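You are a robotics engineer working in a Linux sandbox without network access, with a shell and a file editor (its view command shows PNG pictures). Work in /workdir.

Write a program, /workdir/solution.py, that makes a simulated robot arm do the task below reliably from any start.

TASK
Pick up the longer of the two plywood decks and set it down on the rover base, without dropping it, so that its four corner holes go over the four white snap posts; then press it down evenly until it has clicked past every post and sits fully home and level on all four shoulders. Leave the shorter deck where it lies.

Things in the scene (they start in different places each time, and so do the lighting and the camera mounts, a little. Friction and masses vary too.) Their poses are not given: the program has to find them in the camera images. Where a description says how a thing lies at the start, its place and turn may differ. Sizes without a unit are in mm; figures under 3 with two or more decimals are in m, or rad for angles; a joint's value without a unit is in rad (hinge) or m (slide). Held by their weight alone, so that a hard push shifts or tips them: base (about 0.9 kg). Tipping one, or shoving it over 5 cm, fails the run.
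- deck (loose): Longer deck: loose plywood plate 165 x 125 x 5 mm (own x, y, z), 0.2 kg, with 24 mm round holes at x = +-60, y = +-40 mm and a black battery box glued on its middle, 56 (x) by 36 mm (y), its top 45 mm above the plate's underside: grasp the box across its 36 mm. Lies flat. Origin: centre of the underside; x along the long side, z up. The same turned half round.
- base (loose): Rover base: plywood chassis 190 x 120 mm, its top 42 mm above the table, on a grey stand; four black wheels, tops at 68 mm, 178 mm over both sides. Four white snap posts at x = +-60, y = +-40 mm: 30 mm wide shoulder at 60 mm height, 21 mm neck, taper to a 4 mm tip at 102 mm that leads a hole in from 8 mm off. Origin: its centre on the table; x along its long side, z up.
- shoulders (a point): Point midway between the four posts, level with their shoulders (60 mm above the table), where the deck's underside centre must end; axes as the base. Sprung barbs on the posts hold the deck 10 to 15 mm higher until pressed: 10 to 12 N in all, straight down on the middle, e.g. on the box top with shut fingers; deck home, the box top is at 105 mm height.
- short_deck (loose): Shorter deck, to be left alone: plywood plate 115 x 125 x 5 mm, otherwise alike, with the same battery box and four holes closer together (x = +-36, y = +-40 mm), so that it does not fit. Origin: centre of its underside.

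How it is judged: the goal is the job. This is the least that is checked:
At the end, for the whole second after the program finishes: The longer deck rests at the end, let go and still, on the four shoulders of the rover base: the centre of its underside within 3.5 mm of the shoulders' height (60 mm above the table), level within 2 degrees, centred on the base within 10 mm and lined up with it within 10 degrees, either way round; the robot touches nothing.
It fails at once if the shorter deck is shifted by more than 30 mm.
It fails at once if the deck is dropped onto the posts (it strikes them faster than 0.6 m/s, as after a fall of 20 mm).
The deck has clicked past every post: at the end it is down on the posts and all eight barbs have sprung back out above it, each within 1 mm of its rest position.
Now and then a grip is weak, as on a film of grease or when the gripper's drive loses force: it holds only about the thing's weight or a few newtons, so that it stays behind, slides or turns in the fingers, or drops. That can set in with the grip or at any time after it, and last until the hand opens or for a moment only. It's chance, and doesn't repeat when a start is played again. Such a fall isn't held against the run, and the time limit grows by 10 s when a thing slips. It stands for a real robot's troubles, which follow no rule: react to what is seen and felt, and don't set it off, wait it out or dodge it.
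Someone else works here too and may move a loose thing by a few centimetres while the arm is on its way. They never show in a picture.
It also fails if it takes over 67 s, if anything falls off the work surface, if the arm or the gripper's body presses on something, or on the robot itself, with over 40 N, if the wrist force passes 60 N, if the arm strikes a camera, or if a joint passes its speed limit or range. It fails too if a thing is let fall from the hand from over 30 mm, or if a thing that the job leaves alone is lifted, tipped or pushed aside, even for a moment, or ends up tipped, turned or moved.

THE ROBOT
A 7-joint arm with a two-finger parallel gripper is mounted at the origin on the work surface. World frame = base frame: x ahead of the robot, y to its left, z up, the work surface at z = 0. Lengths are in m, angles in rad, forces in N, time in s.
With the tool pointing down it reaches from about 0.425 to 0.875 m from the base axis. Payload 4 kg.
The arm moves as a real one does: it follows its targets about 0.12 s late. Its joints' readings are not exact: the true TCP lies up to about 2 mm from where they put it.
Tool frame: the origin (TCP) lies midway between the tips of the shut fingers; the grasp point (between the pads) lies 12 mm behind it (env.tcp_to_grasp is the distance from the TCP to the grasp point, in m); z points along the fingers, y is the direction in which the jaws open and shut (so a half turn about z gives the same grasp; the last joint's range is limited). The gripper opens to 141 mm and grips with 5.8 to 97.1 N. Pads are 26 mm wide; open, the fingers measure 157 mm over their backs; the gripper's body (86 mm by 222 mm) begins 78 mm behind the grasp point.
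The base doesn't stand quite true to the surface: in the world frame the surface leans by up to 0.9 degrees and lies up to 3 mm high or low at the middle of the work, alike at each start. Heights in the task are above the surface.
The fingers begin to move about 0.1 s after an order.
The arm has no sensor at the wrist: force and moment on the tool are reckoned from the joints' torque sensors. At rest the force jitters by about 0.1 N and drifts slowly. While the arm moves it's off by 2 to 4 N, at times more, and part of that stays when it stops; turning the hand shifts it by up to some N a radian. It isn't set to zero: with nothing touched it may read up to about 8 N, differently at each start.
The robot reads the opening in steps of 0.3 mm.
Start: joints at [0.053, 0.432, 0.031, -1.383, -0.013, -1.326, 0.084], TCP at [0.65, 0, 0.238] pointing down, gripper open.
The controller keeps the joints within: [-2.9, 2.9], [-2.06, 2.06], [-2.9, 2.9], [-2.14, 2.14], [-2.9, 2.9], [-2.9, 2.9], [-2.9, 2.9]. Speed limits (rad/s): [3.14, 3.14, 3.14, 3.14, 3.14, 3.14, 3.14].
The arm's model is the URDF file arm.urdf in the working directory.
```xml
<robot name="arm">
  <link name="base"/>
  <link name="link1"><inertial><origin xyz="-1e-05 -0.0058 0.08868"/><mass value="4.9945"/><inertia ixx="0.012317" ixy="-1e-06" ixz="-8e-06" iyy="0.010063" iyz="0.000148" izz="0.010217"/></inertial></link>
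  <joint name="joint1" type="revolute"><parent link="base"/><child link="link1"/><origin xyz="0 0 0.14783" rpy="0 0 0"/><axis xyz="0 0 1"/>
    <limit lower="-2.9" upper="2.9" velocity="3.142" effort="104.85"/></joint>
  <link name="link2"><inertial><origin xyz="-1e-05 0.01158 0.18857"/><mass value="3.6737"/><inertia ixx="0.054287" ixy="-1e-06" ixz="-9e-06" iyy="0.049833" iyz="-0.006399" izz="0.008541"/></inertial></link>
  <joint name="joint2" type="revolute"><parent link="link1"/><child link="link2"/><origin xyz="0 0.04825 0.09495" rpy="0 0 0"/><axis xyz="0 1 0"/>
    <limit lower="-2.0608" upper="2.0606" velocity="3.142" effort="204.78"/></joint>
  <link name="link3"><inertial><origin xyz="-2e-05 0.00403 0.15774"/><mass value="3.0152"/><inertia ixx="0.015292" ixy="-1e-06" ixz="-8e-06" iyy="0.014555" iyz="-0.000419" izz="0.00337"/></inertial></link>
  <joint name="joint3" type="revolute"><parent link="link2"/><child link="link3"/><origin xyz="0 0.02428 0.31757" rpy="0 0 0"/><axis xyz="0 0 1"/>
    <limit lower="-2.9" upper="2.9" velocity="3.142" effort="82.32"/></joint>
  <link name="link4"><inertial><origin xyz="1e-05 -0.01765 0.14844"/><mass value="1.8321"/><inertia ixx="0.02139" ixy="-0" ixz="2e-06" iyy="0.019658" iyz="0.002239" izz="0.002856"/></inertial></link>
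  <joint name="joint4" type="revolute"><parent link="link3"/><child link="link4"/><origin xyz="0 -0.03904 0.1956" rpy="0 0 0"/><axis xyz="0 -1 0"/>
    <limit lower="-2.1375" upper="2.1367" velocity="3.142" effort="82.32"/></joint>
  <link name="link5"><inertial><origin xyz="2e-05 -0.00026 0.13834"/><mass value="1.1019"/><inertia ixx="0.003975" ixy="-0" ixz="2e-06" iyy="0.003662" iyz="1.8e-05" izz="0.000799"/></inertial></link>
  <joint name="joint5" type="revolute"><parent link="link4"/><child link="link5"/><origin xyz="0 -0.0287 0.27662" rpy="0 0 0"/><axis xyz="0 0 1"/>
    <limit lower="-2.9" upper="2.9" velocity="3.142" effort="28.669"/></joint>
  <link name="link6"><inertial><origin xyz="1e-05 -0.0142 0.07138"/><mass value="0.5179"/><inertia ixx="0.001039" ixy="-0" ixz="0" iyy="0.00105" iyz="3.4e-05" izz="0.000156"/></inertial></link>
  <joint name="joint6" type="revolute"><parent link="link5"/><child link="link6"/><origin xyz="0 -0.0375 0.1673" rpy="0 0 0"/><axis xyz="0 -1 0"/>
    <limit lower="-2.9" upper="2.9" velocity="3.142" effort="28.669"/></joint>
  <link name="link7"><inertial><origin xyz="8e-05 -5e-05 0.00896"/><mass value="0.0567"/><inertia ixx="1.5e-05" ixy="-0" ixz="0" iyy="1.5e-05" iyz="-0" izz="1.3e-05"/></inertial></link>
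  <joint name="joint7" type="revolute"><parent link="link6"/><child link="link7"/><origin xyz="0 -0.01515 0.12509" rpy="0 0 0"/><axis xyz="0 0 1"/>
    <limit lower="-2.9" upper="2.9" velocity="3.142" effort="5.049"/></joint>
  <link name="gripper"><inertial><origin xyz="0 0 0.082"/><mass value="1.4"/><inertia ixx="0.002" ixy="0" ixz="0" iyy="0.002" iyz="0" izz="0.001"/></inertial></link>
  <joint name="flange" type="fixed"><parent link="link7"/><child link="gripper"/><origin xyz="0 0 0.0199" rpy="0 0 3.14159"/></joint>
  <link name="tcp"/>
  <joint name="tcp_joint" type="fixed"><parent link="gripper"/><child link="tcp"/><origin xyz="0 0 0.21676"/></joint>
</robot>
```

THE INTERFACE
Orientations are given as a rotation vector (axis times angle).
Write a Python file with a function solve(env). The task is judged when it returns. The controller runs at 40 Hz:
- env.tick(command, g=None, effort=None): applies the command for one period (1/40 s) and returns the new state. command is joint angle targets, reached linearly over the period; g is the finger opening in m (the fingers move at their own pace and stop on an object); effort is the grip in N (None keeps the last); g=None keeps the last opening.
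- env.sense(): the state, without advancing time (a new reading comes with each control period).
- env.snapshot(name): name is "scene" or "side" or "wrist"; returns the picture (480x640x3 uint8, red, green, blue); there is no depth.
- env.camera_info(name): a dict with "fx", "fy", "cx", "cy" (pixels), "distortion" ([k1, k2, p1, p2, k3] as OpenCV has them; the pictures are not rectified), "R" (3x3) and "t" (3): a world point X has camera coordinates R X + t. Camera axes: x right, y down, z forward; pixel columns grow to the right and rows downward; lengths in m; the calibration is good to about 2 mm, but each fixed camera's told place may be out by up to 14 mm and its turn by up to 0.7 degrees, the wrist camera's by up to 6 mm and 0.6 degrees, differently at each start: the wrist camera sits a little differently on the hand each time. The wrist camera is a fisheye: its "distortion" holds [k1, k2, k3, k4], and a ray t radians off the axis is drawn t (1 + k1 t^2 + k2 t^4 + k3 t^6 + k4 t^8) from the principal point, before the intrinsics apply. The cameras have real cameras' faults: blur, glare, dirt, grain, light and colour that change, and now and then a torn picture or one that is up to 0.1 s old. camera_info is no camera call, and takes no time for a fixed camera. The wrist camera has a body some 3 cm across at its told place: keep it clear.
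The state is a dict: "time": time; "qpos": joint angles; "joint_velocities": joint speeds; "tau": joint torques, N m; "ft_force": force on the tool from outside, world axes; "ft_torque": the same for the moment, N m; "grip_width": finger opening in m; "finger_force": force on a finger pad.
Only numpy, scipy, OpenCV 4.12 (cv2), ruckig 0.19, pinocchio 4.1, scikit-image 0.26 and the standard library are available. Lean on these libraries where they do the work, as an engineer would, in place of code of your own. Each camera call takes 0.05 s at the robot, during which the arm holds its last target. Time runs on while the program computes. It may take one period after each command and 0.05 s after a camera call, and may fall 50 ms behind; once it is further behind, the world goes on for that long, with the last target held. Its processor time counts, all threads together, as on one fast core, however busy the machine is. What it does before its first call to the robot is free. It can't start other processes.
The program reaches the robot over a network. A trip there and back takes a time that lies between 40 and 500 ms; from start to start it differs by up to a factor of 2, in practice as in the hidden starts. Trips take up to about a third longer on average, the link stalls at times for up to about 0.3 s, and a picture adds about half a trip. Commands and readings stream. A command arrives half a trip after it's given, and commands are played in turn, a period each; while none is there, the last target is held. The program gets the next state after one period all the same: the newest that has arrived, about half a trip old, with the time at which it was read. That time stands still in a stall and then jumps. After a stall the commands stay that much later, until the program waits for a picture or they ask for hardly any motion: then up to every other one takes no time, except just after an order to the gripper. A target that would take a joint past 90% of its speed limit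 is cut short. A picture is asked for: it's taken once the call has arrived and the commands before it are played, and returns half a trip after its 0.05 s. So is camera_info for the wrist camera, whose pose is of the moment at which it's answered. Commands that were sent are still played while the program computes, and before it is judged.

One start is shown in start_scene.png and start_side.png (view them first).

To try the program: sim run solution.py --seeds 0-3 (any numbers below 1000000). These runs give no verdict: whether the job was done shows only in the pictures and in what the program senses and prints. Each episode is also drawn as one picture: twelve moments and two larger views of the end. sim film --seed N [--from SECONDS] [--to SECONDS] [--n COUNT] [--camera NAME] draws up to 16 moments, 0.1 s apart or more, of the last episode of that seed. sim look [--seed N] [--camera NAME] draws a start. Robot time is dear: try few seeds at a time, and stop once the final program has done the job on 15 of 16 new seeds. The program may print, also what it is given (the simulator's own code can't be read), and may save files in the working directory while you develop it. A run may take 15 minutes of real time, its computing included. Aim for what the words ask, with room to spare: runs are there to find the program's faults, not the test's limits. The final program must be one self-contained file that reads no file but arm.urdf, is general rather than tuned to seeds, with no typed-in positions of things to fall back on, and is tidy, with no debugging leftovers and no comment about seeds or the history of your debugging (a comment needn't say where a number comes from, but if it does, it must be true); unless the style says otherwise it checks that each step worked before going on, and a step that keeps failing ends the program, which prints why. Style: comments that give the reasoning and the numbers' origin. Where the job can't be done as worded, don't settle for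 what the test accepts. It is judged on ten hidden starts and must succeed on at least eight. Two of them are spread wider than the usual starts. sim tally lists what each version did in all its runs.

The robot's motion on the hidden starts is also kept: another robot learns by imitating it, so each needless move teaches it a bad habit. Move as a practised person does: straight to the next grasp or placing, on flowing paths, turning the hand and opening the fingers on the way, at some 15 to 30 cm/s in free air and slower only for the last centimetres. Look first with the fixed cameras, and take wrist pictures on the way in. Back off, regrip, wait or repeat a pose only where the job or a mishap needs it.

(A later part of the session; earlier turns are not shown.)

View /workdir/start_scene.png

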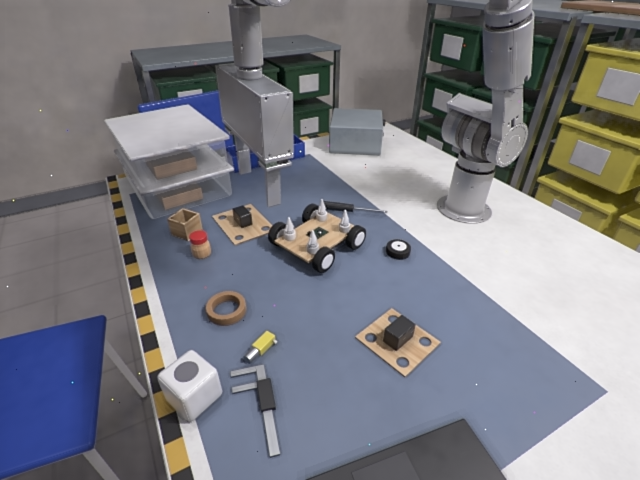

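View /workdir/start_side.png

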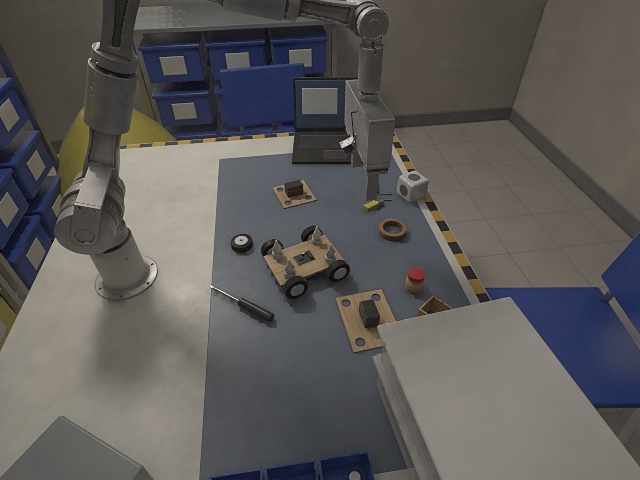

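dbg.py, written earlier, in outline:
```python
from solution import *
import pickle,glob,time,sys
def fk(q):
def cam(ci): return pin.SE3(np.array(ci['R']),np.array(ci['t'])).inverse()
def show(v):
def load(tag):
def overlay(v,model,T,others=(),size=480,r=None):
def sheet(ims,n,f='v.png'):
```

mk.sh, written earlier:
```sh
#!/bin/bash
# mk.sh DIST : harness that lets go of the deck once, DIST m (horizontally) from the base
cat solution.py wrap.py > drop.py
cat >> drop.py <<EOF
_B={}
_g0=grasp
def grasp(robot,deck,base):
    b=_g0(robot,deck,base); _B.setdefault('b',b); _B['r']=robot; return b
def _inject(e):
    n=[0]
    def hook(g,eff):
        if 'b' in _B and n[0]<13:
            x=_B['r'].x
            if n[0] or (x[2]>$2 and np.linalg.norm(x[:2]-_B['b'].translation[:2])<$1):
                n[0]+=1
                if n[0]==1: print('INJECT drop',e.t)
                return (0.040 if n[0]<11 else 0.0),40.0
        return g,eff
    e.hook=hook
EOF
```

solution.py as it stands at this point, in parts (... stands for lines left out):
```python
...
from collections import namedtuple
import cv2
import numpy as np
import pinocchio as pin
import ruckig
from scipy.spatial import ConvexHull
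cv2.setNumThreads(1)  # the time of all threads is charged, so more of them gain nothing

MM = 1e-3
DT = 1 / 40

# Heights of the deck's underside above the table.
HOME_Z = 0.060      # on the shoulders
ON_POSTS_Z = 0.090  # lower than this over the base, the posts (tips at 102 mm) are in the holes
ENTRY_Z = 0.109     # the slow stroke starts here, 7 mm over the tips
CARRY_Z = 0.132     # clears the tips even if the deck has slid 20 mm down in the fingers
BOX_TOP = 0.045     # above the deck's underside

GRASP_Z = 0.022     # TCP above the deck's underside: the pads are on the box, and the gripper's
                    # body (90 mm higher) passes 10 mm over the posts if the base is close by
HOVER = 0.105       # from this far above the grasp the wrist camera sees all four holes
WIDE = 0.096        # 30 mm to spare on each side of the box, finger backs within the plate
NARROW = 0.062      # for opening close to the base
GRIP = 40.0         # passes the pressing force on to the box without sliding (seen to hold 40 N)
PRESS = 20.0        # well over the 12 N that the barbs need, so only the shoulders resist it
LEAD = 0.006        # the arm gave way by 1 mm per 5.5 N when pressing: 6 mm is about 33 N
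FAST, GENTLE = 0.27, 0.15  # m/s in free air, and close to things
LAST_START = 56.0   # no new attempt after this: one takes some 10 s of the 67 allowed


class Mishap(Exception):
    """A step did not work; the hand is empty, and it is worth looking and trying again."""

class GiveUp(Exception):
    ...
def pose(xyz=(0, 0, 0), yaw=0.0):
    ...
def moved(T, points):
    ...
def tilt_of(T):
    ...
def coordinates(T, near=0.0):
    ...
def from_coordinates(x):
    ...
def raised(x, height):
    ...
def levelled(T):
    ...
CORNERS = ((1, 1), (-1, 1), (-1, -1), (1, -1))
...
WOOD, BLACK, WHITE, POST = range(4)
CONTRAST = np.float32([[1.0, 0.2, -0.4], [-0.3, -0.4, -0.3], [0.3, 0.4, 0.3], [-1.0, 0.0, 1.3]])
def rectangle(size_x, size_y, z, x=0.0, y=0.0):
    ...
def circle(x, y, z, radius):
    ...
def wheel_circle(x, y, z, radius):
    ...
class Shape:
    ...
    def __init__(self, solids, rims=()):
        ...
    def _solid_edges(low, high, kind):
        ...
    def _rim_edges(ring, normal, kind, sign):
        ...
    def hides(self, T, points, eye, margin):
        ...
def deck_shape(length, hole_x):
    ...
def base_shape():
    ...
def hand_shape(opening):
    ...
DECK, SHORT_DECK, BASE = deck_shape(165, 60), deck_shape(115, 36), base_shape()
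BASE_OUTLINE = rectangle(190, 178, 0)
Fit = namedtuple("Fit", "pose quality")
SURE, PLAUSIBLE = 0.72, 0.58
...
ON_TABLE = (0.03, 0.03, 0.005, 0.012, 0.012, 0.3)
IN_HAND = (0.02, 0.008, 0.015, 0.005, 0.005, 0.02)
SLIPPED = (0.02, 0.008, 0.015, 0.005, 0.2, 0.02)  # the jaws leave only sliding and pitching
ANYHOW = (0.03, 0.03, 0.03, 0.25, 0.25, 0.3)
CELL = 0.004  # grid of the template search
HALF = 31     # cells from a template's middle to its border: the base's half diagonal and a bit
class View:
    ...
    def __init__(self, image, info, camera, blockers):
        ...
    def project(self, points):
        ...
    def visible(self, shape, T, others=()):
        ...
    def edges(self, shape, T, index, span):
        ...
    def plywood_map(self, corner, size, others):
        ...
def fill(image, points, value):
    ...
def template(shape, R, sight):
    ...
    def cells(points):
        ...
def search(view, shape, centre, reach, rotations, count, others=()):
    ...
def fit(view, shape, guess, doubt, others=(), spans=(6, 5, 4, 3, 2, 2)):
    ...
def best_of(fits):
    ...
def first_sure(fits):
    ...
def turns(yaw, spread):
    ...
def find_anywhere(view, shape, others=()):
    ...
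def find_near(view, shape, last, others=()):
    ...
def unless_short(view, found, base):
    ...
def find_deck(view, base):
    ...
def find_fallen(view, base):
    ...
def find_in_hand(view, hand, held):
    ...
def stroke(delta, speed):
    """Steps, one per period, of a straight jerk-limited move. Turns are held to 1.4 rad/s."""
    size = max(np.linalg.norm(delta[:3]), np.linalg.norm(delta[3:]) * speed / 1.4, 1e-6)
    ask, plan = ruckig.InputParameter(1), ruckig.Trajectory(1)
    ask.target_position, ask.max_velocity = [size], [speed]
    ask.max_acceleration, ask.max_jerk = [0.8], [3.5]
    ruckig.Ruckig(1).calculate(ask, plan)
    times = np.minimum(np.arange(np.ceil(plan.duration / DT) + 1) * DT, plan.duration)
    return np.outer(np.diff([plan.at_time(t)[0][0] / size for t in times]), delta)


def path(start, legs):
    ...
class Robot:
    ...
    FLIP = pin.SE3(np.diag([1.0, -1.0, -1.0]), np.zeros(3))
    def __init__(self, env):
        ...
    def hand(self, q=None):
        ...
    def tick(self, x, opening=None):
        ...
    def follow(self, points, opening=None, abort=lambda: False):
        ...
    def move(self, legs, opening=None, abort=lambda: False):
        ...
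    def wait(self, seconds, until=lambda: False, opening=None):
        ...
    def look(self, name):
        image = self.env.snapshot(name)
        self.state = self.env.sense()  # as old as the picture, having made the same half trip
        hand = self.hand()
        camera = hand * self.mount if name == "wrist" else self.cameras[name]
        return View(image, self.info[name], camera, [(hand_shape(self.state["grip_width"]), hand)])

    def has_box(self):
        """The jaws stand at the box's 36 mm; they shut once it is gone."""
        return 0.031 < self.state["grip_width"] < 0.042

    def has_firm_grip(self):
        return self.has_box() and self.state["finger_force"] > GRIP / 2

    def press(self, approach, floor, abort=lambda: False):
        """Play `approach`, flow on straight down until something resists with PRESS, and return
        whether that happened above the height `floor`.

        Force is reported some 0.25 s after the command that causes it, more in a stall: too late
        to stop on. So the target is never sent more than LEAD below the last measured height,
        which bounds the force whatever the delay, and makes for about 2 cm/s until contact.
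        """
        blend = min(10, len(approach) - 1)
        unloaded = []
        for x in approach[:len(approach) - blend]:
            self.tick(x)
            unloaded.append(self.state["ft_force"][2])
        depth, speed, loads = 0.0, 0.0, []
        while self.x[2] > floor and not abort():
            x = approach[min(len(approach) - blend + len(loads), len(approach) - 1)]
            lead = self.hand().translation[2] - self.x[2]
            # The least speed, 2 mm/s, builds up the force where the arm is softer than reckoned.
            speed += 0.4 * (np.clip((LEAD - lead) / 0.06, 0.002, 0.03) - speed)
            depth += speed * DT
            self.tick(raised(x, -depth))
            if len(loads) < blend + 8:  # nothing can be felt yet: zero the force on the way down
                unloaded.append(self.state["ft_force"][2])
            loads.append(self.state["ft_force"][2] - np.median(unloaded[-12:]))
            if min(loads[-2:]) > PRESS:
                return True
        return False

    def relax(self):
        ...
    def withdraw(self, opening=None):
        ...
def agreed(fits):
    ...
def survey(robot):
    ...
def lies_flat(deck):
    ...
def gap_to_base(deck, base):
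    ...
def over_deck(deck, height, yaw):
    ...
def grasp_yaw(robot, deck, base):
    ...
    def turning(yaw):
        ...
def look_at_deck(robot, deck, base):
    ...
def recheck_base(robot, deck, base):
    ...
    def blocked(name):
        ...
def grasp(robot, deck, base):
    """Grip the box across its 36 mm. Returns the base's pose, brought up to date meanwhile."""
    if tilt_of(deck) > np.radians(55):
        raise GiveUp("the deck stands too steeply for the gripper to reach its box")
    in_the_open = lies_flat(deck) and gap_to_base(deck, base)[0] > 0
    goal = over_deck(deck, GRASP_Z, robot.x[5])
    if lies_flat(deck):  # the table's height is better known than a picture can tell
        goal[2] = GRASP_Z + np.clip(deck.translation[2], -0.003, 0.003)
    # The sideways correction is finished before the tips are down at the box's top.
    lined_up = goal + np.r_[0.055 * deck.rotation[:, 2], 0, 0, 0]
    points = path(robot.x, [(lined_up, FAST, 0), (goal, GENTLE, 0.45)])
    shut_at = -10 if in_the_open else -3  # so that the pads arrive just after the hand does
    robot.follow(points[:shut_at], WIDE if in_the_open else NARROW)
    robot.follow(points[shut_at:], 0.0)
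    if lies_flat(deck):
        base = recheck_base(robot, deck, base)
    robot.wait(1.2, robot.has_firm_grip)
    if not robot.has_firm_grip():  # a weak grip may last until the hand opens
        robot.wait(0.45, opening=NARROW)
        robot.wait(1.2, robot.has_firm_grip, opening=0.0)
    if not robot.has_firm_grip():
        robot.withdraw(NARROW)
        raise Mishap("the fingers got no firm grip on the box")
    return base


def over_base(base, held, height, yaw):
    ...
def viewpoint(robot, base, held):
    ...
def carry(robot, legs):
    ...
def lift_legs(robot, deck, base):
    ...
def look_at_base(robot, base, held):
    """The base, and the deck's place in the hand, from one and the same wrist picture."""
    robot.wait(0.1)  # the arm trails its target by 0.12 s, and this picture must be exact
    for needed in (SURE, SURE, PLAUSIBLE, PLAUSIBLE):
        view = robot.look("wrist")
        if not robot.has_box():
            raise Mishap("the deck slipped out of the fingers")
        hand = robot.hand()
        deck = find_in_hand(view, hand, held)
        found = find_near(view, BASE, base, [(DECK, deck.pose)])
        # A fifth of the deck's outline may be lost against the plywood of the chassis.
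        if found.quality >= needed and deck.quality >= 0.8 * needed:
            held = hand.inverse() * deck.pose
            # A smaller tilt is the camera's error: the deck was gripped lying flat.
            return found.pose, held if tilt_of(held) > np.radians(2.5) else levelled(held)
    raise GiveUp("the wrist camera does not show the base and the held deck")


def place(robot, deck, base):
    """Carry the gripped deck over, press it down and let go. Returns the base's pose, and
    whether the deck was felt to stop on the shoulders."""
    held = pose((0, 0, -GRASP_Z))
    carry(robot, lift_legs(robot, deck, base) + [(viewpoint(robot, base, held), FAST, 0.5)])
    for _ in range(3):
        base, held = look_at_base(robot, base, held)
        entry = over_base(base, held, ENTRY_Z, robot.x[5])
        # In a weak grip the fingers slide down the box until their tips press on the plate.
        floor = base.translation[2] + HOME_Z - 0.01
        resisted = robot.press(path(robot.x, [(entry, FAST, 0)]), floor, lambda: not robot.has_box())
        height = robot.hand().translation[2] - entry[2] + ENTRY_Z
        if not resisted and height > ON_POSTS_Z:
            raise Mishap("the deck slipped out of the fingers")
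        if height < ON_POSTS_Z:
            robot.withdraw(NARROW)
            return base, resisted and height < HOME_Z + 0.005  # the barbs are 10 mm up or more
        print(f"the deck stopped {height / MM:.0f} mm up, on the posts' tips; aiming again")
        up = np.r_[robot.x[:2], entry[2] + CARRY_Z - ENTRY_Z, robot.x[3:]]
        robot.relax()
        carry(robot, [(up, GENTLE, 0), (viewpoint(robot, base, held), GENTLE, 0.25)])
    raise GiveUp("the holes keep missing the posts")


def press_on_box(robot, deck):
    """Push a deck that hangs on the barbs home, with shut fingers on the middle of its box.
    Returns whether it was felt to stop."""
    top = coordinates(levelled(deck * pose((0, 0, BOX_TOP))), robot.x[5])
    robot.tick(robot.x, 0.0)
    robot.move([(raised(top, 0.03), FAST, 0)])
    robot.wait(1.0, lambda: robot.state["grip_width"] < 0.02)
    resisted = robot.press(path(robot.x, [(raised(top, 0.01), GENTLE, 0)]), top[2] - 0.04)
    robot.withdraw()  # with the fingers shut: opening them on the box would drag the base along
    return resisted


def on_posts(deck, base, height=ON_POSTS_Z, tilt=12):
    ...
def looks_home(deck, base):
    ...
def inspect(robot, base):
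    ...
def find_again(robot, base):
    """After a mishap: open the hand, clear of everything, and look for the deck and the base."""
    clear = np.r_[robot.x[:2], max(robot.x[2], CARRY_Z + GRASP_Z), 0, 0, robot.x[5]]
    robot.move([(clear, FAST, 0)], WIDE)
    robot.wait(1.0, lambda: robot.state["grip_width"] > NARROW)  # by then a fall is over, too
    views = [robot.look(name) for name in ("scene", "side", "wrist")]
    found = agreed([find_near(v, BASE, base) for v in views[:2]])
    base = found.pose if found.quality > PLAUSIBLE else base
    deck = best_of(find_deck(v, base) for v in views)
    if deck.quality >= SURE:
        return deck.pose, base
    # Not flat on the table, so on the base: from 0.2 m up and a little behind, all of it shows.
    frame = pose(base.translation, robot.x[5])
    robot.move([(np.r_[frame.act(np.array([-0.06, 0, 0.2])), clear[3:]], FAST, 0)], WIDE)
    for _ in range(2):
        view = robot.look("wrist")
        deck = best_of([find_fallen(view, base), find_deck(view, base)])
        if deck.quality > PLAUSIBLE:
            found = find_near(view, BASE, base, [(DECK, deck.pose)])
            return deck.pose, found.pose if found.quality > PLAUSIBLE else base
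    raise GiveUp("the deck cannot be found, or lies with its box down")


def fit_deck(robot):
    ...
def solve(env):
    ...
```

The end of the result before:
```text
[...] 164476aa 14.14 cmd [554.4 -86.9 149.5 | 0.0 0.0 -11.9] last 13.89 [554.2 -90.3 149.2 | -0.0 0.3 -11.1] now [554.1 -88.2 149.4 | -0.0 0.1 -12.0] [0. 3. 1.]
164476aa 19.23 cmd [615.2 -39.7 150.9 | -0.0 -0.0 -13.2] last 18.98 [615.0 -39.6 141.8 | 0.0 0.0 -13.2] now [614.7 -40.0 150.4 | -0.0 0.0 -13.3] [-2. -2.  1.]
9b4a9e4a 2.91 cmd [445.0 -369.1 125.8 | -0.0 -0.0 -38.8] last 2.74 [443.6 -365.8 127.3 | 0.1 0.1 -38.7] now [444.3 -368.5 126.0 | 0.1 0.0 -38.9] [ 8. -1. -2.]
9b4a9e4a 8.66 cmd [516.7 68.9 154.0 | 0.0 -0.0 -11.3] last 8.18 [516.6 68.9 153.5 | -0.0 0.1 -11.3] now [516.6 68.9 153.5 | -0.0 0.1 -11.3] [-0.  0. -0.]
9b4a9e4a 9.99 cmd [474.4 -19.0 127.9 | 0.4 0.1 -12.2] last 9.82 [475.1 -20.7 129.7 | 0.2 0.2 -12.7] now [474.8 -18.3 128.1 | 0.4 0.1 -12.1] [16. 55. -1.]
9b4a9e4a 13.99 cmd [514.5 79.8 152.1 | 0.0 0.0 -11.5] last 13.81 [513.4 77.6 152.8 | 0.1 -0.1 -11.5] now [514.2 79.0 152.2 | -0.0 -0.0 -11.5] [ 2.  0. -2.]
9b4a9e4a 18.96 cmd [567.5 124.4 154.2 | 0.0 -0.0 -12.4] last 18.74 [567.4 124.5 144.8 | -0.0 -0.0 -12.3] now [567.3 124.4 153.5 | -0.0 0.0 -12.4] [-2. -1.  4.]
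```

```bash
cd /workdir; cat > ed.py <<'E'
s=open('solution.py').read()
def rep(a,b):
    global s
    assert s.count(a)==1,(s.count(a),a); s=s.replace(a,b)
def between(a,b,new):
    global s
    i=s.index(a); j=s.index(b,i); s=s[:i]+new+s[j:]
def save(): open('solution.py','w').write(s)
E
python - <<'E'
from ed import *
rep('''LEAD = 0.006        # the arm gave way by 1 mm per 5.5 N when pressing: 6 mm is about 33 N
''','''STIFFNESS = 1950.0  # N m/rad; over the reach squared it gives the 5.5 to 7.5 N/mm met in pressing
''')
rep('''ON_POSTS_Z = 0.090  # lower than this over the base, the posts (tips at 102 mm) are in the holes
''','''ON_POSTS_Z = 0.090  # lower than this over the base, the posts must be in the holes
TIPS_Z = 0.102      # on the posts' tips, having missed
''')
rep('''    """Steps, one per period, of a straight jerk-limited move. Turns are held to 1.4 rad/s."""''','''    """Steps, one per period, of a straight jerk-limited move; turns are held to 1.4 rad/s.
    The acceleration ramps take about 1/3 s, the period at which the arm was seen to sway."""''')
rep("[0.8], [3.5]","[0.8], [2.4]")
rep('''        self.state = self.env.sense()  # as old as the picture, having made the same half trip
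        hand = self.hand()
''','''        # The newest state came back with the picture, so it is from the end of the call's 0.05 s.
        self.state = self.env.sense()
        hand = self.hand(self.state["qpos"] - 0.05 * np.array(self.state["joint_velocities"]))
''')
between("    def press(self","    def relax",'''    def press(self, approach, stops, abort=lambda: False):
        """Play `approach` and flow on straight down until something resists with PRESS.
        Returns False if nothing has by 35 mm below the last of the `stops`.

        Force is reported some 0.3 s after the command that causes it, more in a stall: too late
        to stop on. The arm is a spring, though, so holding the target back bounds the force
        whatever the delay. `stops` are (hand height, force): until the hand is measured to have
        passed one, the target goes no deeper than would press on it with that force.
        """
        give = np.sum(approach[-1][:2] ** 2) / STIFFNESS  # m per N
        blend = min(12, len(approach) - 1)
        unloaded, loads, depth, speed = [], [], 0.0, 0.0
        for x in approach[:-blend or None]:
            self.tick(x)
            unloaded.append(self.state["ft_force"][2])
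        while self.x[2] > stops[-1][0] - 0.035 and not abort():
            z = self.hand().translation[2]
            height, force = next((s for s in stops if z > s[0] - 0.004), stops[-1])
            room = self.x[2] - max(min(z, height) - force * give, z - 0.01)
            # The least speed, 2 mm/s, builds up the force where the arm is softer than reckoned.
            speed += 0.4 * (np.clip(room / 0.08, 0.002, 0.03) - speed)
            depth += speed * DT
            self.tick(raised(approach[min(len(loads) - blend, -1)], -depth))
            if len(loads) < blend + 8:  # nothing can be felt yet: zero the force on the way down
                unloaded.append(self.state["ft_force"][2])
            loads.append(self.state["ft_force"][2] - np.median(unloaded[-12:]))
            if min(loads[-2:]) > PRESS:
                return True
        return False

''')
between("        # In a weak grip the fingers slide","        if not resisted and height",'''        # In a weak grip the fingers slide on down the box until their tips press on the plate.
        offset = entry[2] - ENTRY_Z  # from the deck's height over the table to the hand's
        stops = [(offset + TIPS_Z, 32), (offset + HOME_Z, PRESS)]
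        resisted = robot.press(path(robot.x, [(entry, FAST, 0)]), stops, lambda: not robot.has_box())
        height = robot.hand().translation[2] - offset
''')
rep("entry[2] + CARRY_Z - ENTRY_Z","offset + CARRY_Z")
rep("    resisted = robot.press(path(robot.x, [(raised(top, 0.01), GENTLE, 0)]), top[2] - 0.04)","    resisted = robot.press(path(robot.x, [(raised(top, 0.01), GENTLE, 0)]), [(top[2], PRESS + 5)])")
rep("    robot.wait(0.1)  #","    robot.wait(0.15)  #")
rep('''    if deck.quality >= SURE:
        return deck.pose, base''','''    if deck.quality >= SURE:
        return levelled(deck.pose), base''')
rep("(goal, GENTLE, 0.45)","(goal, GENTLE, 0.55)")
save()
E
./mk.sh 0.08 0.1; sim run drop.py --seeds 14,15; ./mk.sh 0.035 0.1; sim run drop.py --seeds 16,17
```

```text
seed 14: ran (19.92 s, 0.53 s of it while the program computed)
  peaks (forces smoothed over 0.04 s; joint_speed as a share of its limit): {'wrist_N': 25.57, 'joint_speed': 0.38}
  printed:
      0.4 find_anywhere [476.0 -5.3 -6.7 | 0.7 0.6 17.2] q=0.79 
      0.4 find_anywhere [469.9 -23.4 -5.9 | 0.1 0.3 17.2] q=0.89 
      0.4 find_anywhere [523.9 -298.1 -5.3 | 0.7 0.0 1.3] q=0.88 
      0.4 unless_short [523.9 -298.1 -5.3 | 0.7 0.0 1.3] q=0.88 
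      0.4 find_anywhere [515.6 -325.5 -7.0 | -0.0 0.3 0.7] q=0.94 
      0.4 unless_short [515.6 -325.5 -7.0 | -0.0 0.3 0.7] q=0.94 
      2.7 find_near [517.6 -320.2 -2.9 | 0.4 -0.1 -0.7] q=0.90 
      2.7 look_at_deck [517.6 -320.2 -2.9 | 0.0 0.0 -0.7] 
      gap 131
      4.2 find_near [475.9 -5.7 -6.9 | 0.6 0.6 17.2] q=0.76 
      4.2 find_near [524.3 -298.0 -5.2 | 0.7 -0.2 1.6] q=0.91 
      gap 120
    INJECT drop 6.4417
    the deck slipped out of the fingers; looking again
      8.2 find_near [475.9 -5.0 -6.8 | 0.7 0.5 16.4] q=0.77 
      8.2 find_near [469.7 -23.0 -6.0 | 0.1 0.3 16.5] q=0.89 
      8.2 find_anywhere [500.8 -197.9 -6.1 | 0.4 0.1 46.5] q=0.94 
      8.2 unless_short [500.8 -197.9 -6.1 | 0.4 0.1 46.5] q=0.94 
      8.2 find_anywhere [493.2 -222.2 -5.0 | -0.3 0.2 46.5] q=0.96 
      8.2 unless_short [493.2 -222.2 -5.0 | -0.3 0.2 46.5] q=0.96 
      8.2 find_anywhere [493.6 -215.1 -3.1 | 0.5 0.1 45.0] q=0.90 
      8.2 unless_short [493.6 -215.1 -3.1 | 0.5 0.1 45.0] q=0.90 
      9.8 find_near [498.5 -214.9 -2.2 | 0.3 -0.1 45.8] q=0.95 
      9.8 look_at_deck [498.5 -214.9 -2.2 | 0.0 0.0 45.8] 
      gap 16
      11.2 find_near [475.6 -5.4 -7.1 | 0.7 0.6 16.2] q=0.76 
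      11.2 find_near [501.6 -195.8 -4.3 | 0.3 0.0 47.0] q=0.89 
      gap 6
      14.3 find_in_hand [443.5 -95.6 122.9 | 0.0 -0.0 16.2] q=0.76 
      14.3 find_near [475.4 -16.3 1.0 | -0.0 0.1 14.9] q=0.87 
      14.3 look_at_base [475.4 -16.3 1.0 | -0.0 0.1 14.9] [-2.9 -0.1 -26.4 | 0.0 0.0 0.0] 
      17.3 press True [479.8 -15.9 88.0 | 0.0 -0.1 14.9] F=[-2.1  1.6 22.4]
      18.6 inspect [475.5 -15.7 62.9 | 0.4 0.8 15.5] [473.3 -14.8 -0.6 | 0.1 0.1 15.0] 
      18.6 looks_home True [1.8 -1.4 63.4 | 0.5 0.6 0.6]
    the deck is home on all four shoulders
    log a7b83c49
seed 15: ran (20.1 s, 0.48 s of it while the program computed)
  peaks (forces smoothed over 0.04 s; joint_speed as a share of its limit): {'wrist_N': 26.26, 'joint_speed': 0.61}
  printed:
      0.5 find_anywhere [582.3 51.6 -12.2 | 0.6 0.3 -10.0] q=0.83 
      0.5 find_anywhere [587.5 52.1 -5.5 | 0.2 0.4 -10.0] q=0.83 
      0.5 find_anywhere [421.9 -234.7 -7.4 | 0.6 -0.2 65.3] q=0.93 
      0.5 unless_short [421.9 -234.7 -7.4 | 0.6 -0.2 65.3] q=0.93 
      0.5 find_anywhere [423.4 -245.4 -2.8 | -0.2 0.4 65.2] q=0.96 
      0.5 unless_short [423.4 -245.4 -2.8 | -0.2 0.4 65.2] q=0.96 
      2.9 find_near [421.5 -243.7 2.0 | 0.2 0.1 64.5] q=0.88 
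      2.9 look_at_deck [421.5 -243.7 2.0 | 0.0 0.0 64.5] 
      gap 143
      4.3 find_near [582.2 51.3 -12.4 | 0.6 0.3 -10.0] q=0.83 
      4.3 find_near [421.8 -234.4 -7.0 | 0.5 0.1 64.9] q=0.89 
      gap 133
    INJECT drop 6.6833
    the deck slipped out of the fingers; looking again
      8.7 find_near [582.3 51.5 -12.6 | 0.5 0.3 -10.9] q=0.85 
      8.7 find_near [587.6 52.5 -5.5 | 0.2 0.4 -10.8] q=0.88 
      8.7 find_anywhere [500.4 -122.5 -7.8 | 0.6 -0.1 -3.9] q=0.93 
      8.7 unless_short [500.4 -122.5 -7.8 | 0.6 -0.1 -3.9] q=0.93 
      8.7 find_anywhere [502.9 -129.4 -4.4 | 0.1 0.3 -4.4] q=0.96 
      8.7 unless_short [502.9 -129.4 -4.4 | 0.1 0.3 -4.4] q=0.96 
      8.7 find_anywhere [505.2 -123.2 -0.1 | 0.4 0.3 -4.9] q=0.85 
      8.7 unless_short [505.2 -123.2 -0.1 | 0.4 0.3 -4.9] q=0.85 
      10.3 find_near [509.7 -118.2 0.0 | 0.1 0.1 -4.3] q=0.95 
      10.3 look_at_deck [509.7 -118.2 0.0 | 0.0 0.0 -4.3] 
      gap 21
      11.8 find_near [582.3 51.7 -12.4 | 0.6 0.3 -10.9] q=0.83 
      11.8 find_near [501.0 -120.6 -6.2 | 0.6 -0.2 -3.7] q=0.85 
      gap 24
      14.4 find_in_hand [535.6 11.4 127.4 | 0.0 -0.0 -11.1] q=0.80 
      14.4 find_near [593.4 57.0 1.4 | 0.3 0.7 -11.8] q=0.86 
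      14.4 look_at_base [593.4 57.0 1.4 | 0.3 0.7 -11.8] [-1.2 7.3 -20.6 | 0.0 0.0 -0.2] 
      17.4 press True [592.8 49.0 82.5 | -0.0 0.1 -11.6] F=[-5.  -0.3 22.5]
      18.7 inspect [592.0 57.6 64.6 | 0.7 1.2 -11.7] [591.9 58.7 0.5 | 0.4 0.7 -11.6] 
      18.7 looks_home True [-0.5 -0.8 64.2 | 0.2 0.6 -0.0]
    the deck is home on all four shoulders
    log 108311d6
seed 14 drawn, picture: /workdir/pics/film_15_14.png
seed 15 drawn, picture: /workdir/pics/film_15_15.png
2 run
seed 16: ran (22.75 s, 1.35 s of it while the program computed)
  peaks (forces smoothed over 0.04 s; joint_speed as a share of its limit): {'wrist_N': 33.81, 'joint_speed': 0.55}; upsets: ['deck was moved 20 mm at 1.5 s']
  printed:
      0.5 find_anywhere [596.0 42.0 -16.0 | 0.5 0.2 -6.3] q=0.79 
      0.5 find_anywhere [596.3 20.6 -0.8 | 0.4 0.1 -5.8] q=0.92 
      0.5 find_anywhere [551.1 -161.0 -7.3 | 0.6 -0.0 72.6] q=0.88 
      0.5 unless_short [551.1 -161.0 -7.3 | 0.6 -0.0 72.6] q=0.88 
      0.5 find_anywhere [546.3 -201.7 0.5 | 0.2 -0.1 72.8] q=0.96 
      0.5 unless_short [546.3 -201.7 0.5 | 0.2 -0.1 72.8] q=0.96 
      2.5 find_near [560.4 -195.6 -0.1 | 0.2 -0.0 71.7] q=0.85 
      2.5 look_at_deck [560.4 -195.6 -0.1 | 0.0 0.0 71.7] 
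      gap 46
      4.0 find_near [595.9 42.1 -15.9 | 0.5 0.3 -6.4] q=0.79 
      4.0 find_near [569.5 -166.9 -8.1 | 0.7 0.1 72.1] q=0.83 
      gap 28
      7.0 find_in_hand [534.1 -39.1 123.6 | 0.0 0.0 -6.7] q=0.81 
      7.0 find_near [592.6 30.8 -0.4 | 0.4 0.6 -7.3] q=0.90 
      7.0 look_at_base [592.6 30.8 -0.4 | 0.4 0.6 -7.3] [-1.7 2.1 -22.7 | 0.0 0.0 -0.2] 
    INJECT drop 7.4917
      8.1 press False [592.2 26.0 130.4 | -0.1 -0.2 -6.4] F=[ 2.3 -2.4  4.8]
    the deck slipped out of the fingers; looking again
      9.5 find_near [597.9 46.0 -14.8 | 0.2 0.3 -6.7] q=0.53 
      9.5 find_near [597.7 23.2 -0.4 | 0.3 0.1 -6.3] q=0.76 
      9.5 find_anywhere [469.3 322.1 -8.0 | 0.6 0.1 5.8] q=0.49 
      9.5 unless_short [469.3 322.1 -8.0 | 0.6 0.1 5.8] q=0.00 
      9.5 find_anywhere [514.1 306.5 0.5 | 0.2 0.1 5.9] q=0.64 
      9.5 unless_short [514.1 306.5 0.5 | 0.2 0.1 5.9] q=0.00 
      9.5 find_anywhere [872.2 -173.1 -0.0 | 0.1 0.0 -89.9] q=0.20 
      9.5 unless_short [872.2 -173.1 -0.0 | 0.1 0.0 -89.9] q=0.20 
      11.1 find_fallen [559.4 12.0 92.5 | -29.5 13.9 -2.5] q=0.76 
      11.1 find_anywhere [466.1 315.9 4.2 | 0.5 0.0 4.7] q=0.76 
      11.1 unless_short [466.1 315.9 4.2 | 0.5 0.0 4.7] q=0.00 
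      11.1 find_near [591.8 34.9 -0.6 | -0.0 0.3 -7.8] q=0.85 
      13.4 look_at_deck [557.5 13.4 84.9 | -31.4 12.4 -2.1] 
      17.1 find_in_hand [546.8 31.2 133.6 | 0.1 0.0 -7.7] q=0.71 
      17.1 find_near [592.8 35.1 -1.7 | 0.0 0.2 -8.3] q=0.77 
      17.1 look_at_base [592.8 35.1 -1.7 | 0.0 0.2 -8.3] [1.1 3.1 -20.0 | 0.0 0.0 -0.2] 
      20.0 press True [591.5 32.6 80.7 | -0.0 0.0 -8.3] F=[-0.2  3.9 21.5]
      21.4 inspect [592.0 35.5 62.5 | 0.2 0.9 -8.2] [592.4 35.9 -1.2 | 0.2 0.2 -8.0] 
      21.4 looks_home True [-0.5 -0.3 63.6 | -0.1 0.7 -0.2]
    the deck is home on all four shoulders
    log 71037bb8
seed 17: ran (14.48 s, 1.92 s of it while the program computed)
  peaks (forces smoothed over 0.04 s; joint_speed as a share of its limit): {'wrist_N': 7.73, 'joint_speed': 0.16}
  printed:
      0.4 find_anywhere [635.1 -19.0 -1.2 | 0.1 0.5 -5.0] q=0.83 
      0.4 find_anywhere [614.5 -26.8 -2.4 | 0.2 0.4 -5.2] q=0.87 
      0.4 find_anywhere [423.0 347.6 4.1 | -0.1 0.4 3.4] q=0.96 
      0.4 unless_short [423.0 347.6 4.1 | -0.1 0.4 3.4] q=0.96 
      0.4 find_anywhere [403.3 343.1 -0.0 | 0.1 0.3 2.9] q=0.96 
      0.4 unless_short [403.3 343.1 -0.0 | 0.1 0.3 2.9] q=0.96 
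      3.0 find_near [416.5 347.6 5.6 | -0.1 0.2 1.3] q=0.88 
      3.0 look_at_deck [416.5 347.6 5.6 | 0.0 0.0 1.3] 
      gap 213
      4.5 find_near [635.2 -18.7 -0.9 | 0.0 0.5 -5.0] q=0.83 
      4.5 find_near [422.4 347.2 2.6 | -0.0 0.1 3.4] q=0.92 
      gap 209
      7.8 find_in_hand [591.2 54.1 137.3 | 0.1 -0.0 -5.0] q=0.68 
      7.8 find_near [627.1 -19.1 -0.9 | 0.4 0.4 -6.3] q=0.87 
      7.8 look_at_base [627.1 -19.1 -0.9 | 0.4 0.4 -6.3] [1.3 3.7 -18.8 | 0.0 0.0 -0.4] 
    INJECT drop 8.3833
      8.9 press False [625.2 -27.3 126.5 | -0.1 -0.2 -6.5] F=[ 3.9 -2.1 -2.1]
    the deck slipped out of the fingers; looking again
      10.2 find_near [635.7 -20.0 -1.6 | 0.2 0.4 -4.8] q=0.75 
      10.2 find_near [614.5 -29.5 -1.9 | -0.1 0.3 -4.7] q=0.56 
      10.2 find_anywhere [879.3 -251.9 -0.8 | -0.1 -0.1 0.6] q=0.23 
      10.2 unless_short [879.3 -251.9 -0.8 | -0.1 -0.1 0.6] q=0.23 
      10.2 find_anywhere [511.5 -379.5 -0.6 | 0.0 -0.0 -16.1] q=0.49 
      10.2 unless_short [511.5 -379.5 -0.6 | 0.0 -0.0 -16.1] q=0.00 
      10.2 find_anywhere [469.5 -355.0 -1.3 | 0.0 0.0 -17.4] q=0.73 
      10.2 unless_short [469.5 -355.0 -1.3 | 0.0 0.0 -17.4] q=0.00 
      11.7 find_fallen [614.9 -12.0 103.6 | 6.0 3.4 -5.8] q=0.41 
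      11.7 find_anywhere [468.6 -355.5 -0.0 | -0.1 0.3 -17.2] q=0.75 
      11.7 unless_short [468.6 -355.5 -0.0 | -0.1 0.3 -17.2] q=0.00 
      12.5 find_fallen [618.1 -12.2 102.7 | 5.8 0.4 -6.3] q=0.43 
      12.5 find_anywhere [469.1 -355.7 -0.2 | -0.1 0.3 -17.1] q=0.73 
      12.5 unless_short [469.1 -355.7 -0.2 | -0.1 0.3 -17.1] q=0.00 
    giving up: the deck cannot be found, or lies with its box down
    log d5eda1eb
seed 16 drawn, picture: /workdir/pics/film_17_16.png
seed 17 drawn, picture: /workdir/pics/film_17_17.png
2 run
```

```bash
cd /workdir; cat > t10.py <<'E'
from dbg import *
ims=[]
L,V=load('d5eda1eb'); b=pose((.627,-.019,0),np.radians(-6.3))
print([(v.name,round(v.t,1)) for v in V])
f=find_fallen(V[-1],b)
for v in V[-5:-1]: ims.append(overlay(v,DECK,f.pose))
L,V=load('71037bb8'); b=pose((.592,.035,0),np.radians(-7.8));print([(v.name,round(v.t,1)) for v in V])
f=find_fallen(V[8],b)
for v in V[5:7]+V[8:10]: ims.append(overlay(v,DECK,f.pose))
sheet(ims,4); trace(L,13.3,17,5)
E
export OMP_NUM_THREADS=1; python t10.py
```

View /workdir/v.png

```text
[('scene', 0.2), ('side', 0.4), ('wrist', 3.0), ('scene', 4.5), ('wrist', 7.8), ('scene', 9.9), ('side', 10.1), ('wrist', 10.2), ('wrist', 11.7), ('wrist', 12.5)]
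[('scene', 0.3), ('side', 0.5), ('wrist', 2.5), ('scene', 4.0), ('wrist', 7.0), ('scene', 9.1), ('side', 9.3), ('wrist', 9.5), ('wrist', 11.1), ('wrist', 13.2), ('wrist', 13.4), ('wrist', 17.1), ('wrist', 21.4)]
385 13.50 [588.4 73.9 199.1 | -29.5 13.9 -2.5] [588.5 74.0 199.6 | -29.5 13.8 -2.5] [ 3.3 -1.1  4.5] [-0.32 -0.03  0.77] 96.0 0.0
390 13.62 [587.3 72.3 195.4 | -29.7 13.8 -2.4] [588.5 74.0 199.5 | -29.5 13.9 -2.5] [ 3.1 -1.1  4.4] [-0.29 -0.01  0.77] 96.0 0.0
395 13.75 [584.3 68.3 185.5 | -30.1 13.5 -2.3] [588.6 73.9 199.6 | -29.5 13.8 -2.5] [ 2.9 -1.   4.3] [-0.24 -0.04  0.71] 84.1 0.0
400 13.88 [580.1 62.5 171.7 | -30.6 13.1 -2.2] [587.7 73.0 193.7 | -29.7 13.6 -2.3] [2.  0.1 3.9] [-0.01 -0.03  0.41] 66.0 0.0
405 14.00 [575.4 55.1 155.5 | -31.0 12.7 -2.1] [584.2 68.6 183.0 | -30.1 13.4 -2.2] [ 1.4 -0.6  4.2] [-0.15  0.12  0.34] 62.4 0.0
410 14.13 [570.7 46.1 138.2 | -31.3 12.4 -2.1] [579.3 61.7 167.9 | -30.6 13.0 -2.2] [0.5 0.6 4.2] [-0.02  0.2   0.04] 61.9 0.0
415 14.25 [567.0 37.5 123.7 | -31.4 12.4 -2.1] [575.0 54.7 153.4 | -31.0 12.6 -2.1] [ 1.5 -0.6  4. ] [-0.09  0.06  0.39] 61.9 0.0
420 14.38 [564.2 30.3 112.0 | -31.4 12.4 -2.1] [570.4 46.6 137.0 | -31.3 12.4 -2.0] [ 1.6 -0.3  3.2] [0.03 0.   0.4 ] 61.9 0.0
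425 14.50 [562.4 25.9 105.0 | -31.4 12.4 -2.1] [566.8 38.5 122.8 | -31.4 12.3 -1.9] [1.  0.5 3.3] [0.06 0.09 0.16] 61.9 0.0
430 14.62 [562.0 24.8 103.2 | -31.4 12.4 -2.1] [564.0 30.8 111.6 | -31.4 12.3 -2.0] [ 0.3 -0.4  4.1] [-0.19  0.29  0.09] 61.9 0.0
435 14.76 [562.0 24.8 103.2 | -31.4 12.4 -2.1] [562.4 26.1 105.1 | -31.4 12.4 -2.0] [ 1.2 -1.4  3.7] [-0.22  0.14  0.38] 61.9 0.0
440 14.88 [562.0 24.8 103.2 | -31.4 12.4 -2.1] [562.2 25.1 103.6 | -31.4 12.3 -2.1] [ 2.7 -1.   4.8] [-0.36  0.1   0.64] 60.9 0.0
445 15.00 [562.0 24.8 103.2 | -31.4 12.4 -2.1] [562.2 25.1 103.4 | -31.4 12.3 -2.0] [ 2.5 -0.2  4.4] [-0.18  0.06  0.52] 46.7 0.0
450 15.12 [562.0 24.8 103.2 | -31.4 12.4 -2.1] [562.3 21.3 105.1 | -31.7 12.5 -2.2] [ 0.4  1.9 14.2] [-0.66  0.72  0.05] 36.1 39.6
455 15.26 [562.0 24.8 104.5 | -31.4 12.4 -2.1] [562.3 21.4 105.2 | -31.7 12.4 -2.2] [ 1.3 -1.  11.5] [-1.11  0.36  0.31] 36.1 39.5
460 15.38 [562.0 24.8 111.2 | -31.4 12.4 -2.1] [562.3 21.4 105.2 | -31.7 12.4 -2.2] [ 1.3 -1.  11.5] [-1.11  0.35  0.33] 36.1 39.5
465 15.50 [562.0 24.8 122.6 | -31.4 12.4 -2.1] [562.3 21.4 105.2 | -31.7 12.4 -2.2] [ 2.8 -0.7  9.8] [-0.84 -0.05  0.47] 36.1 39.5
470 15.63 [562.0 24.8 134.3 | -31.4 12.4 -2.1] [560.0 22.1 108.9 | -31.6 12.8 -2.1] [0.9 0.2 0.8] [0.18 0.09 0.21] 36.1 39.5
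475 15.75 [562.0 24.8 141.9 | -30.4 11.9 -2.1] [560.7 23.3 121.2 | -31.6 12.6 -2.0] [ 1.3  0.2 -0.4] [ 0.66 -0.27  0.35] 36.1 39.5
480 15.88 [562.0 24.8 145.0 | -26.1 10.3 -2.1] [561.7 24.2 134.4 | -31.3 12.3 -2.1] [ 0.3 -1.6  1.4] [0.19 0.03 0.27] 36.1 39.5
485 16.01 [562.0 24.8 147.5 | -18.8 7.4 -2.1] [562.5 25.8 142.3 | -29.4 11.6 -2.0] [ 2.1 -0.1  0.2] [ 0.48 -0.29  0.4 ] 36.1 39.5
490 16.12 [561.6 24.8 150.3 | -10.6 4.2 -2.2] [563.0 26.3 145.6 | -24.8 9.8 -2.0] [ 1.8  2.  -0.7] [ 0.7  -0.27  0.12] 36.1 39.5
495 16.25 [558.2 25.3 152.5 | -3.9 1.5 -3.4] [562.7 25.4 148.9 | -17.5 7.0 -2.0] [ 2.4 -0.1 -0.5] [ 0.3  -0.38  0.42] 36.1 39.5
500 16.38 [552.0 26.1 153.5 | -0.6 0.2 -5.5] [561.6 23.9 152.4 | -9.8 4.0 -2.3] [ 1.8  1.  -0.7] [ 0.33 -0.31  0.15] 36.1 39.5
505 16.50 [546.7 26.8 153.5 | -0.0 0.0 -7.3] [557.8 18.0 155.1 | -3.9 1.5 -4.0] [ 1.7 -1.  -0.5] [-0.15 -0.15  0.09] 36.1 39.5
510 16.62 [545.3 27.0 153.4 | 0.0 0.0 -7.8] [550.3 18.3 156.2 | -1.2 0.6 -6.0] [-0.1 -1.   0.4] [-0.36  0.17  0.17] 36.1 39.5
515 16.76 [545.3 27.0 153.4 | -0.0 0.0 -7.8] [546.6 26.6 155.0 | -0.1 0.1 -7.0] [ 0.8 -1.5  0.2] [-0.56  0.09  0.29] 36.1 39.5
```

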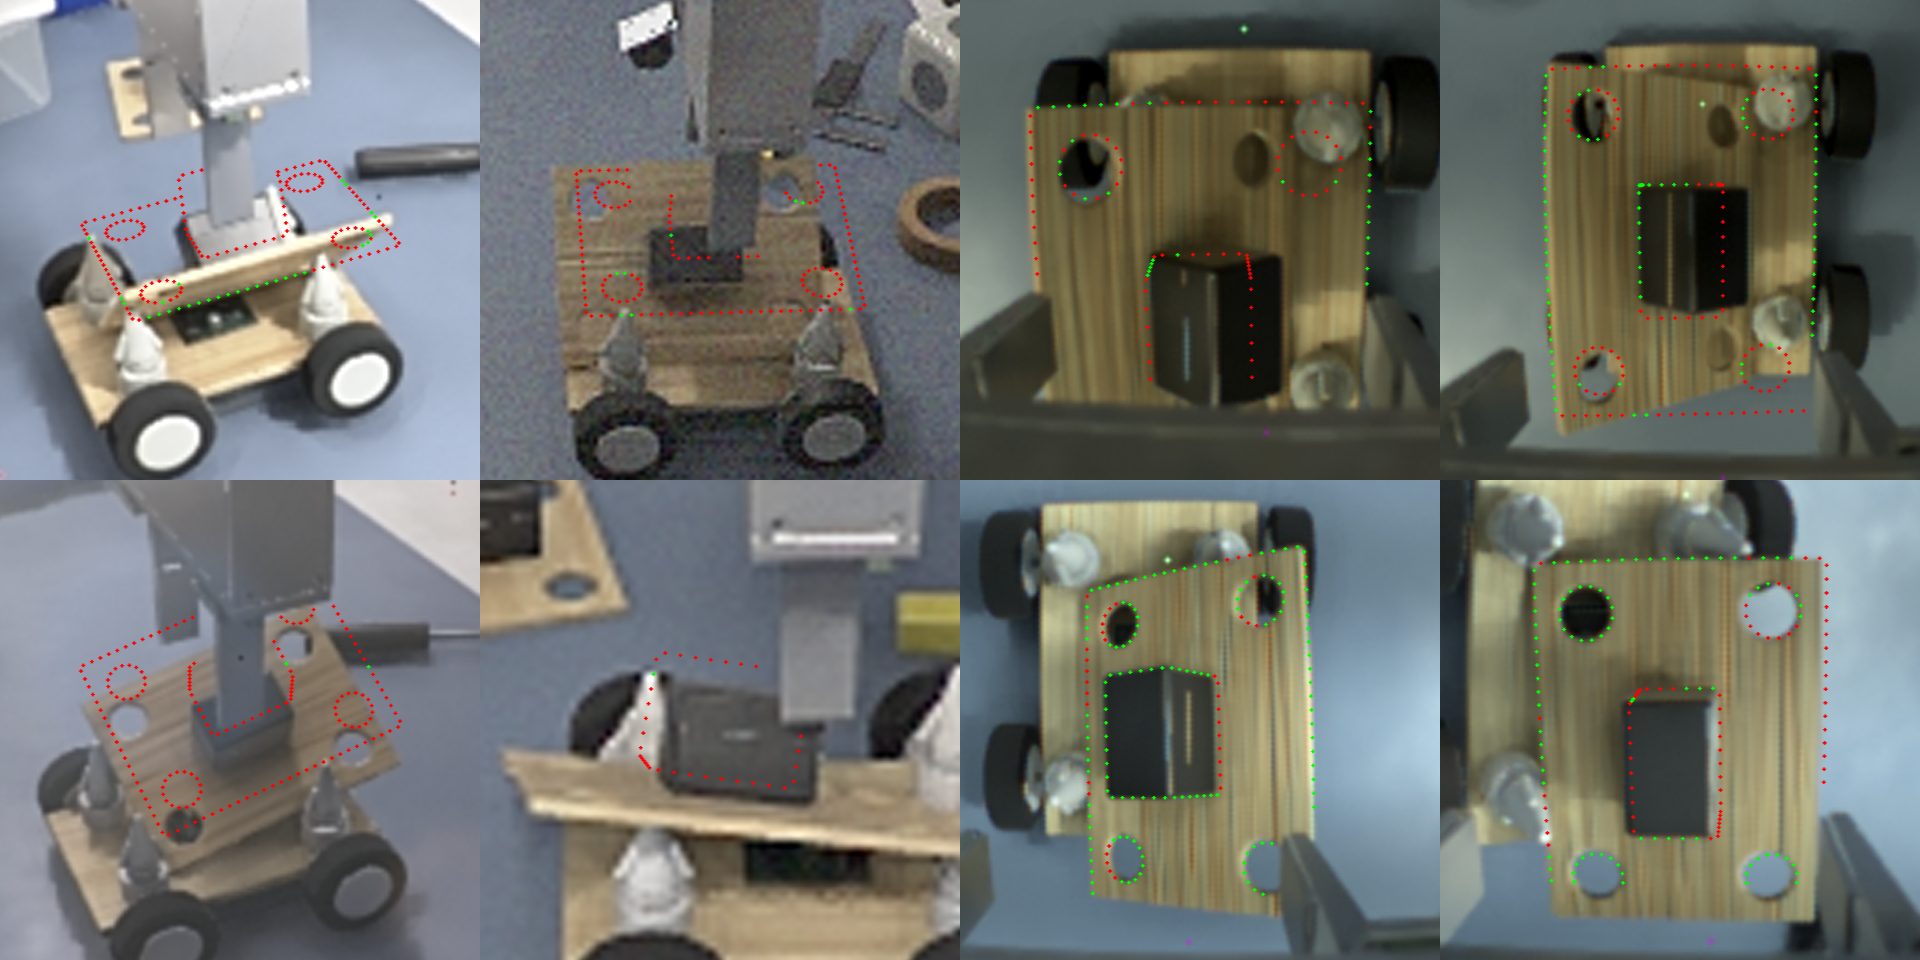

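```bash
cd /workdir; cat > t11.py <<'E'
from dbg import *
import solution as S
def mk(wbox):
  def template(shape, R, sight):
    middle = shape.face.mean(0)
    def cells(points):
        p = (points - middle) @ R.T
        return (p[:, :2] - np.outer(p[:, 2], sight[:2] / sight[2])) / CELL + HALF
    wood = np.zeros((2 * HALF + 1, 2 * HALF + 1), np.uint8); parts=wood.copy()
    fill(wood, cells(shape.face * (0.975, 0.97, 1)), 1)
    area = cv2.dilate(wood, np.ones((7, 7), np.uint8))
    for part in shape.holes + shape.solids[1:]:
        fill(wood, cells(part), 0)
    for part in shape.solids[1:]: fill(parts, cells(part), 1)
    rest = area - wood
    return np.float32(wood / max(wood.sum(), 1) - (1-wbox)*rest / rest.sum()-wbox*parts/parts.sum())
  return template
L,V=load('d5eda1eb'); b=pose((.627,-.019,0),np.radians(-6.3))
L2,V2=load('71037bb8'); b2=pose((.592,.035,0),np.radians(-7.8))
ims=[]
for w in(0,.3,.5,.7):
    S.template=mk(w)
    for v,bb in((V[-1],b),(V[-2],b),(V[-4],b),(V2[8],b2),(V2[5],b2)):
        f=find_fallen(v,bb); print(w,v.name,show(f))
        if w==.5: ims.append(overlay(v,DECK,f.pose))
ims.append(cv2.resize(np.uint8(255*V[-1].plywood_map(np.array([.45,-.2,.08]),(90,90),[])),(480,480))[...,None].repeat(3,2))
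sheet(ims,3)
E
export OMP_NUM_THREADS=1; python t11.py
```

View /workdir/v.png

```text
0 wrist [618.1 -12.2 102.8 | 5.8 0.5 -6.3] q=0.42
0 wrist [614.8 -12.0 103.3 | 6.0 3.3 -5.8] q=0.41
0 side [571.7 -89.5 141.5 | 15.4 2.7 84.7] q=0.51
0 wrist [559.2 12.0 92.6 | -29.6 13.9 -2.4] q=0.75
0 scene [561.8 15.9 68.9 | -31.7 12.8 -1.1] q=0.59
0.3 wrist [617.2 -3.3 90.8 | 36.9 -0.7 -6.9] q=0.53
0.3 wrist [617.2 -1.5 89.9 | 40.2 -2.3 -6.8] q=0.58
0.3 side [611.8 0.8 64.4 | 21.3 -9.6 4.0] q=0.43
0.3 wrist [559.2 12.0 92.6 | -29.6 13.9 -2.4] q=0.76
0.3 scene [561.8 15.9 68.9 | -31.7 12.8 -1.1] q=0.59
0.5 wrist [617.2 -3.3 90.8 | 36.9 -0.7 -6.9] q=0.53
0.5 wrist [617.4 -0.4 89.8 | 42.5 -2.8 -6.8] q=0.57
0.5 side [611.8 0.8 64.4 | 21.3 -9.6 4.0] q=0.43
0.5 wrist [559.2 12.0 92.6 | -29.6 13.9 -2.4] q=0.76
0.5 scene [561.7 15.6 68.8 | -31.7 12.8 -1.1] q=0.59
0.7 wrist [618.4 1.1 90.2 | 45.2 -3.7 -6.9] q=0.70
0.7 wrist [617.7 1.1 90.0 | 45.2 -4.2 -6.9] q=0.71
0.7 side [611.8 0.8 64.4 | 21.3 -9.6 4.0] q=0.43
0.7 wrist [559.2 12.0 92.6 | -29.6 13.9 -2.4] q=0.76
0.7 scene [561.7 15.6 68.8 | -31.7 12.8 -1.1] q=0.59
```

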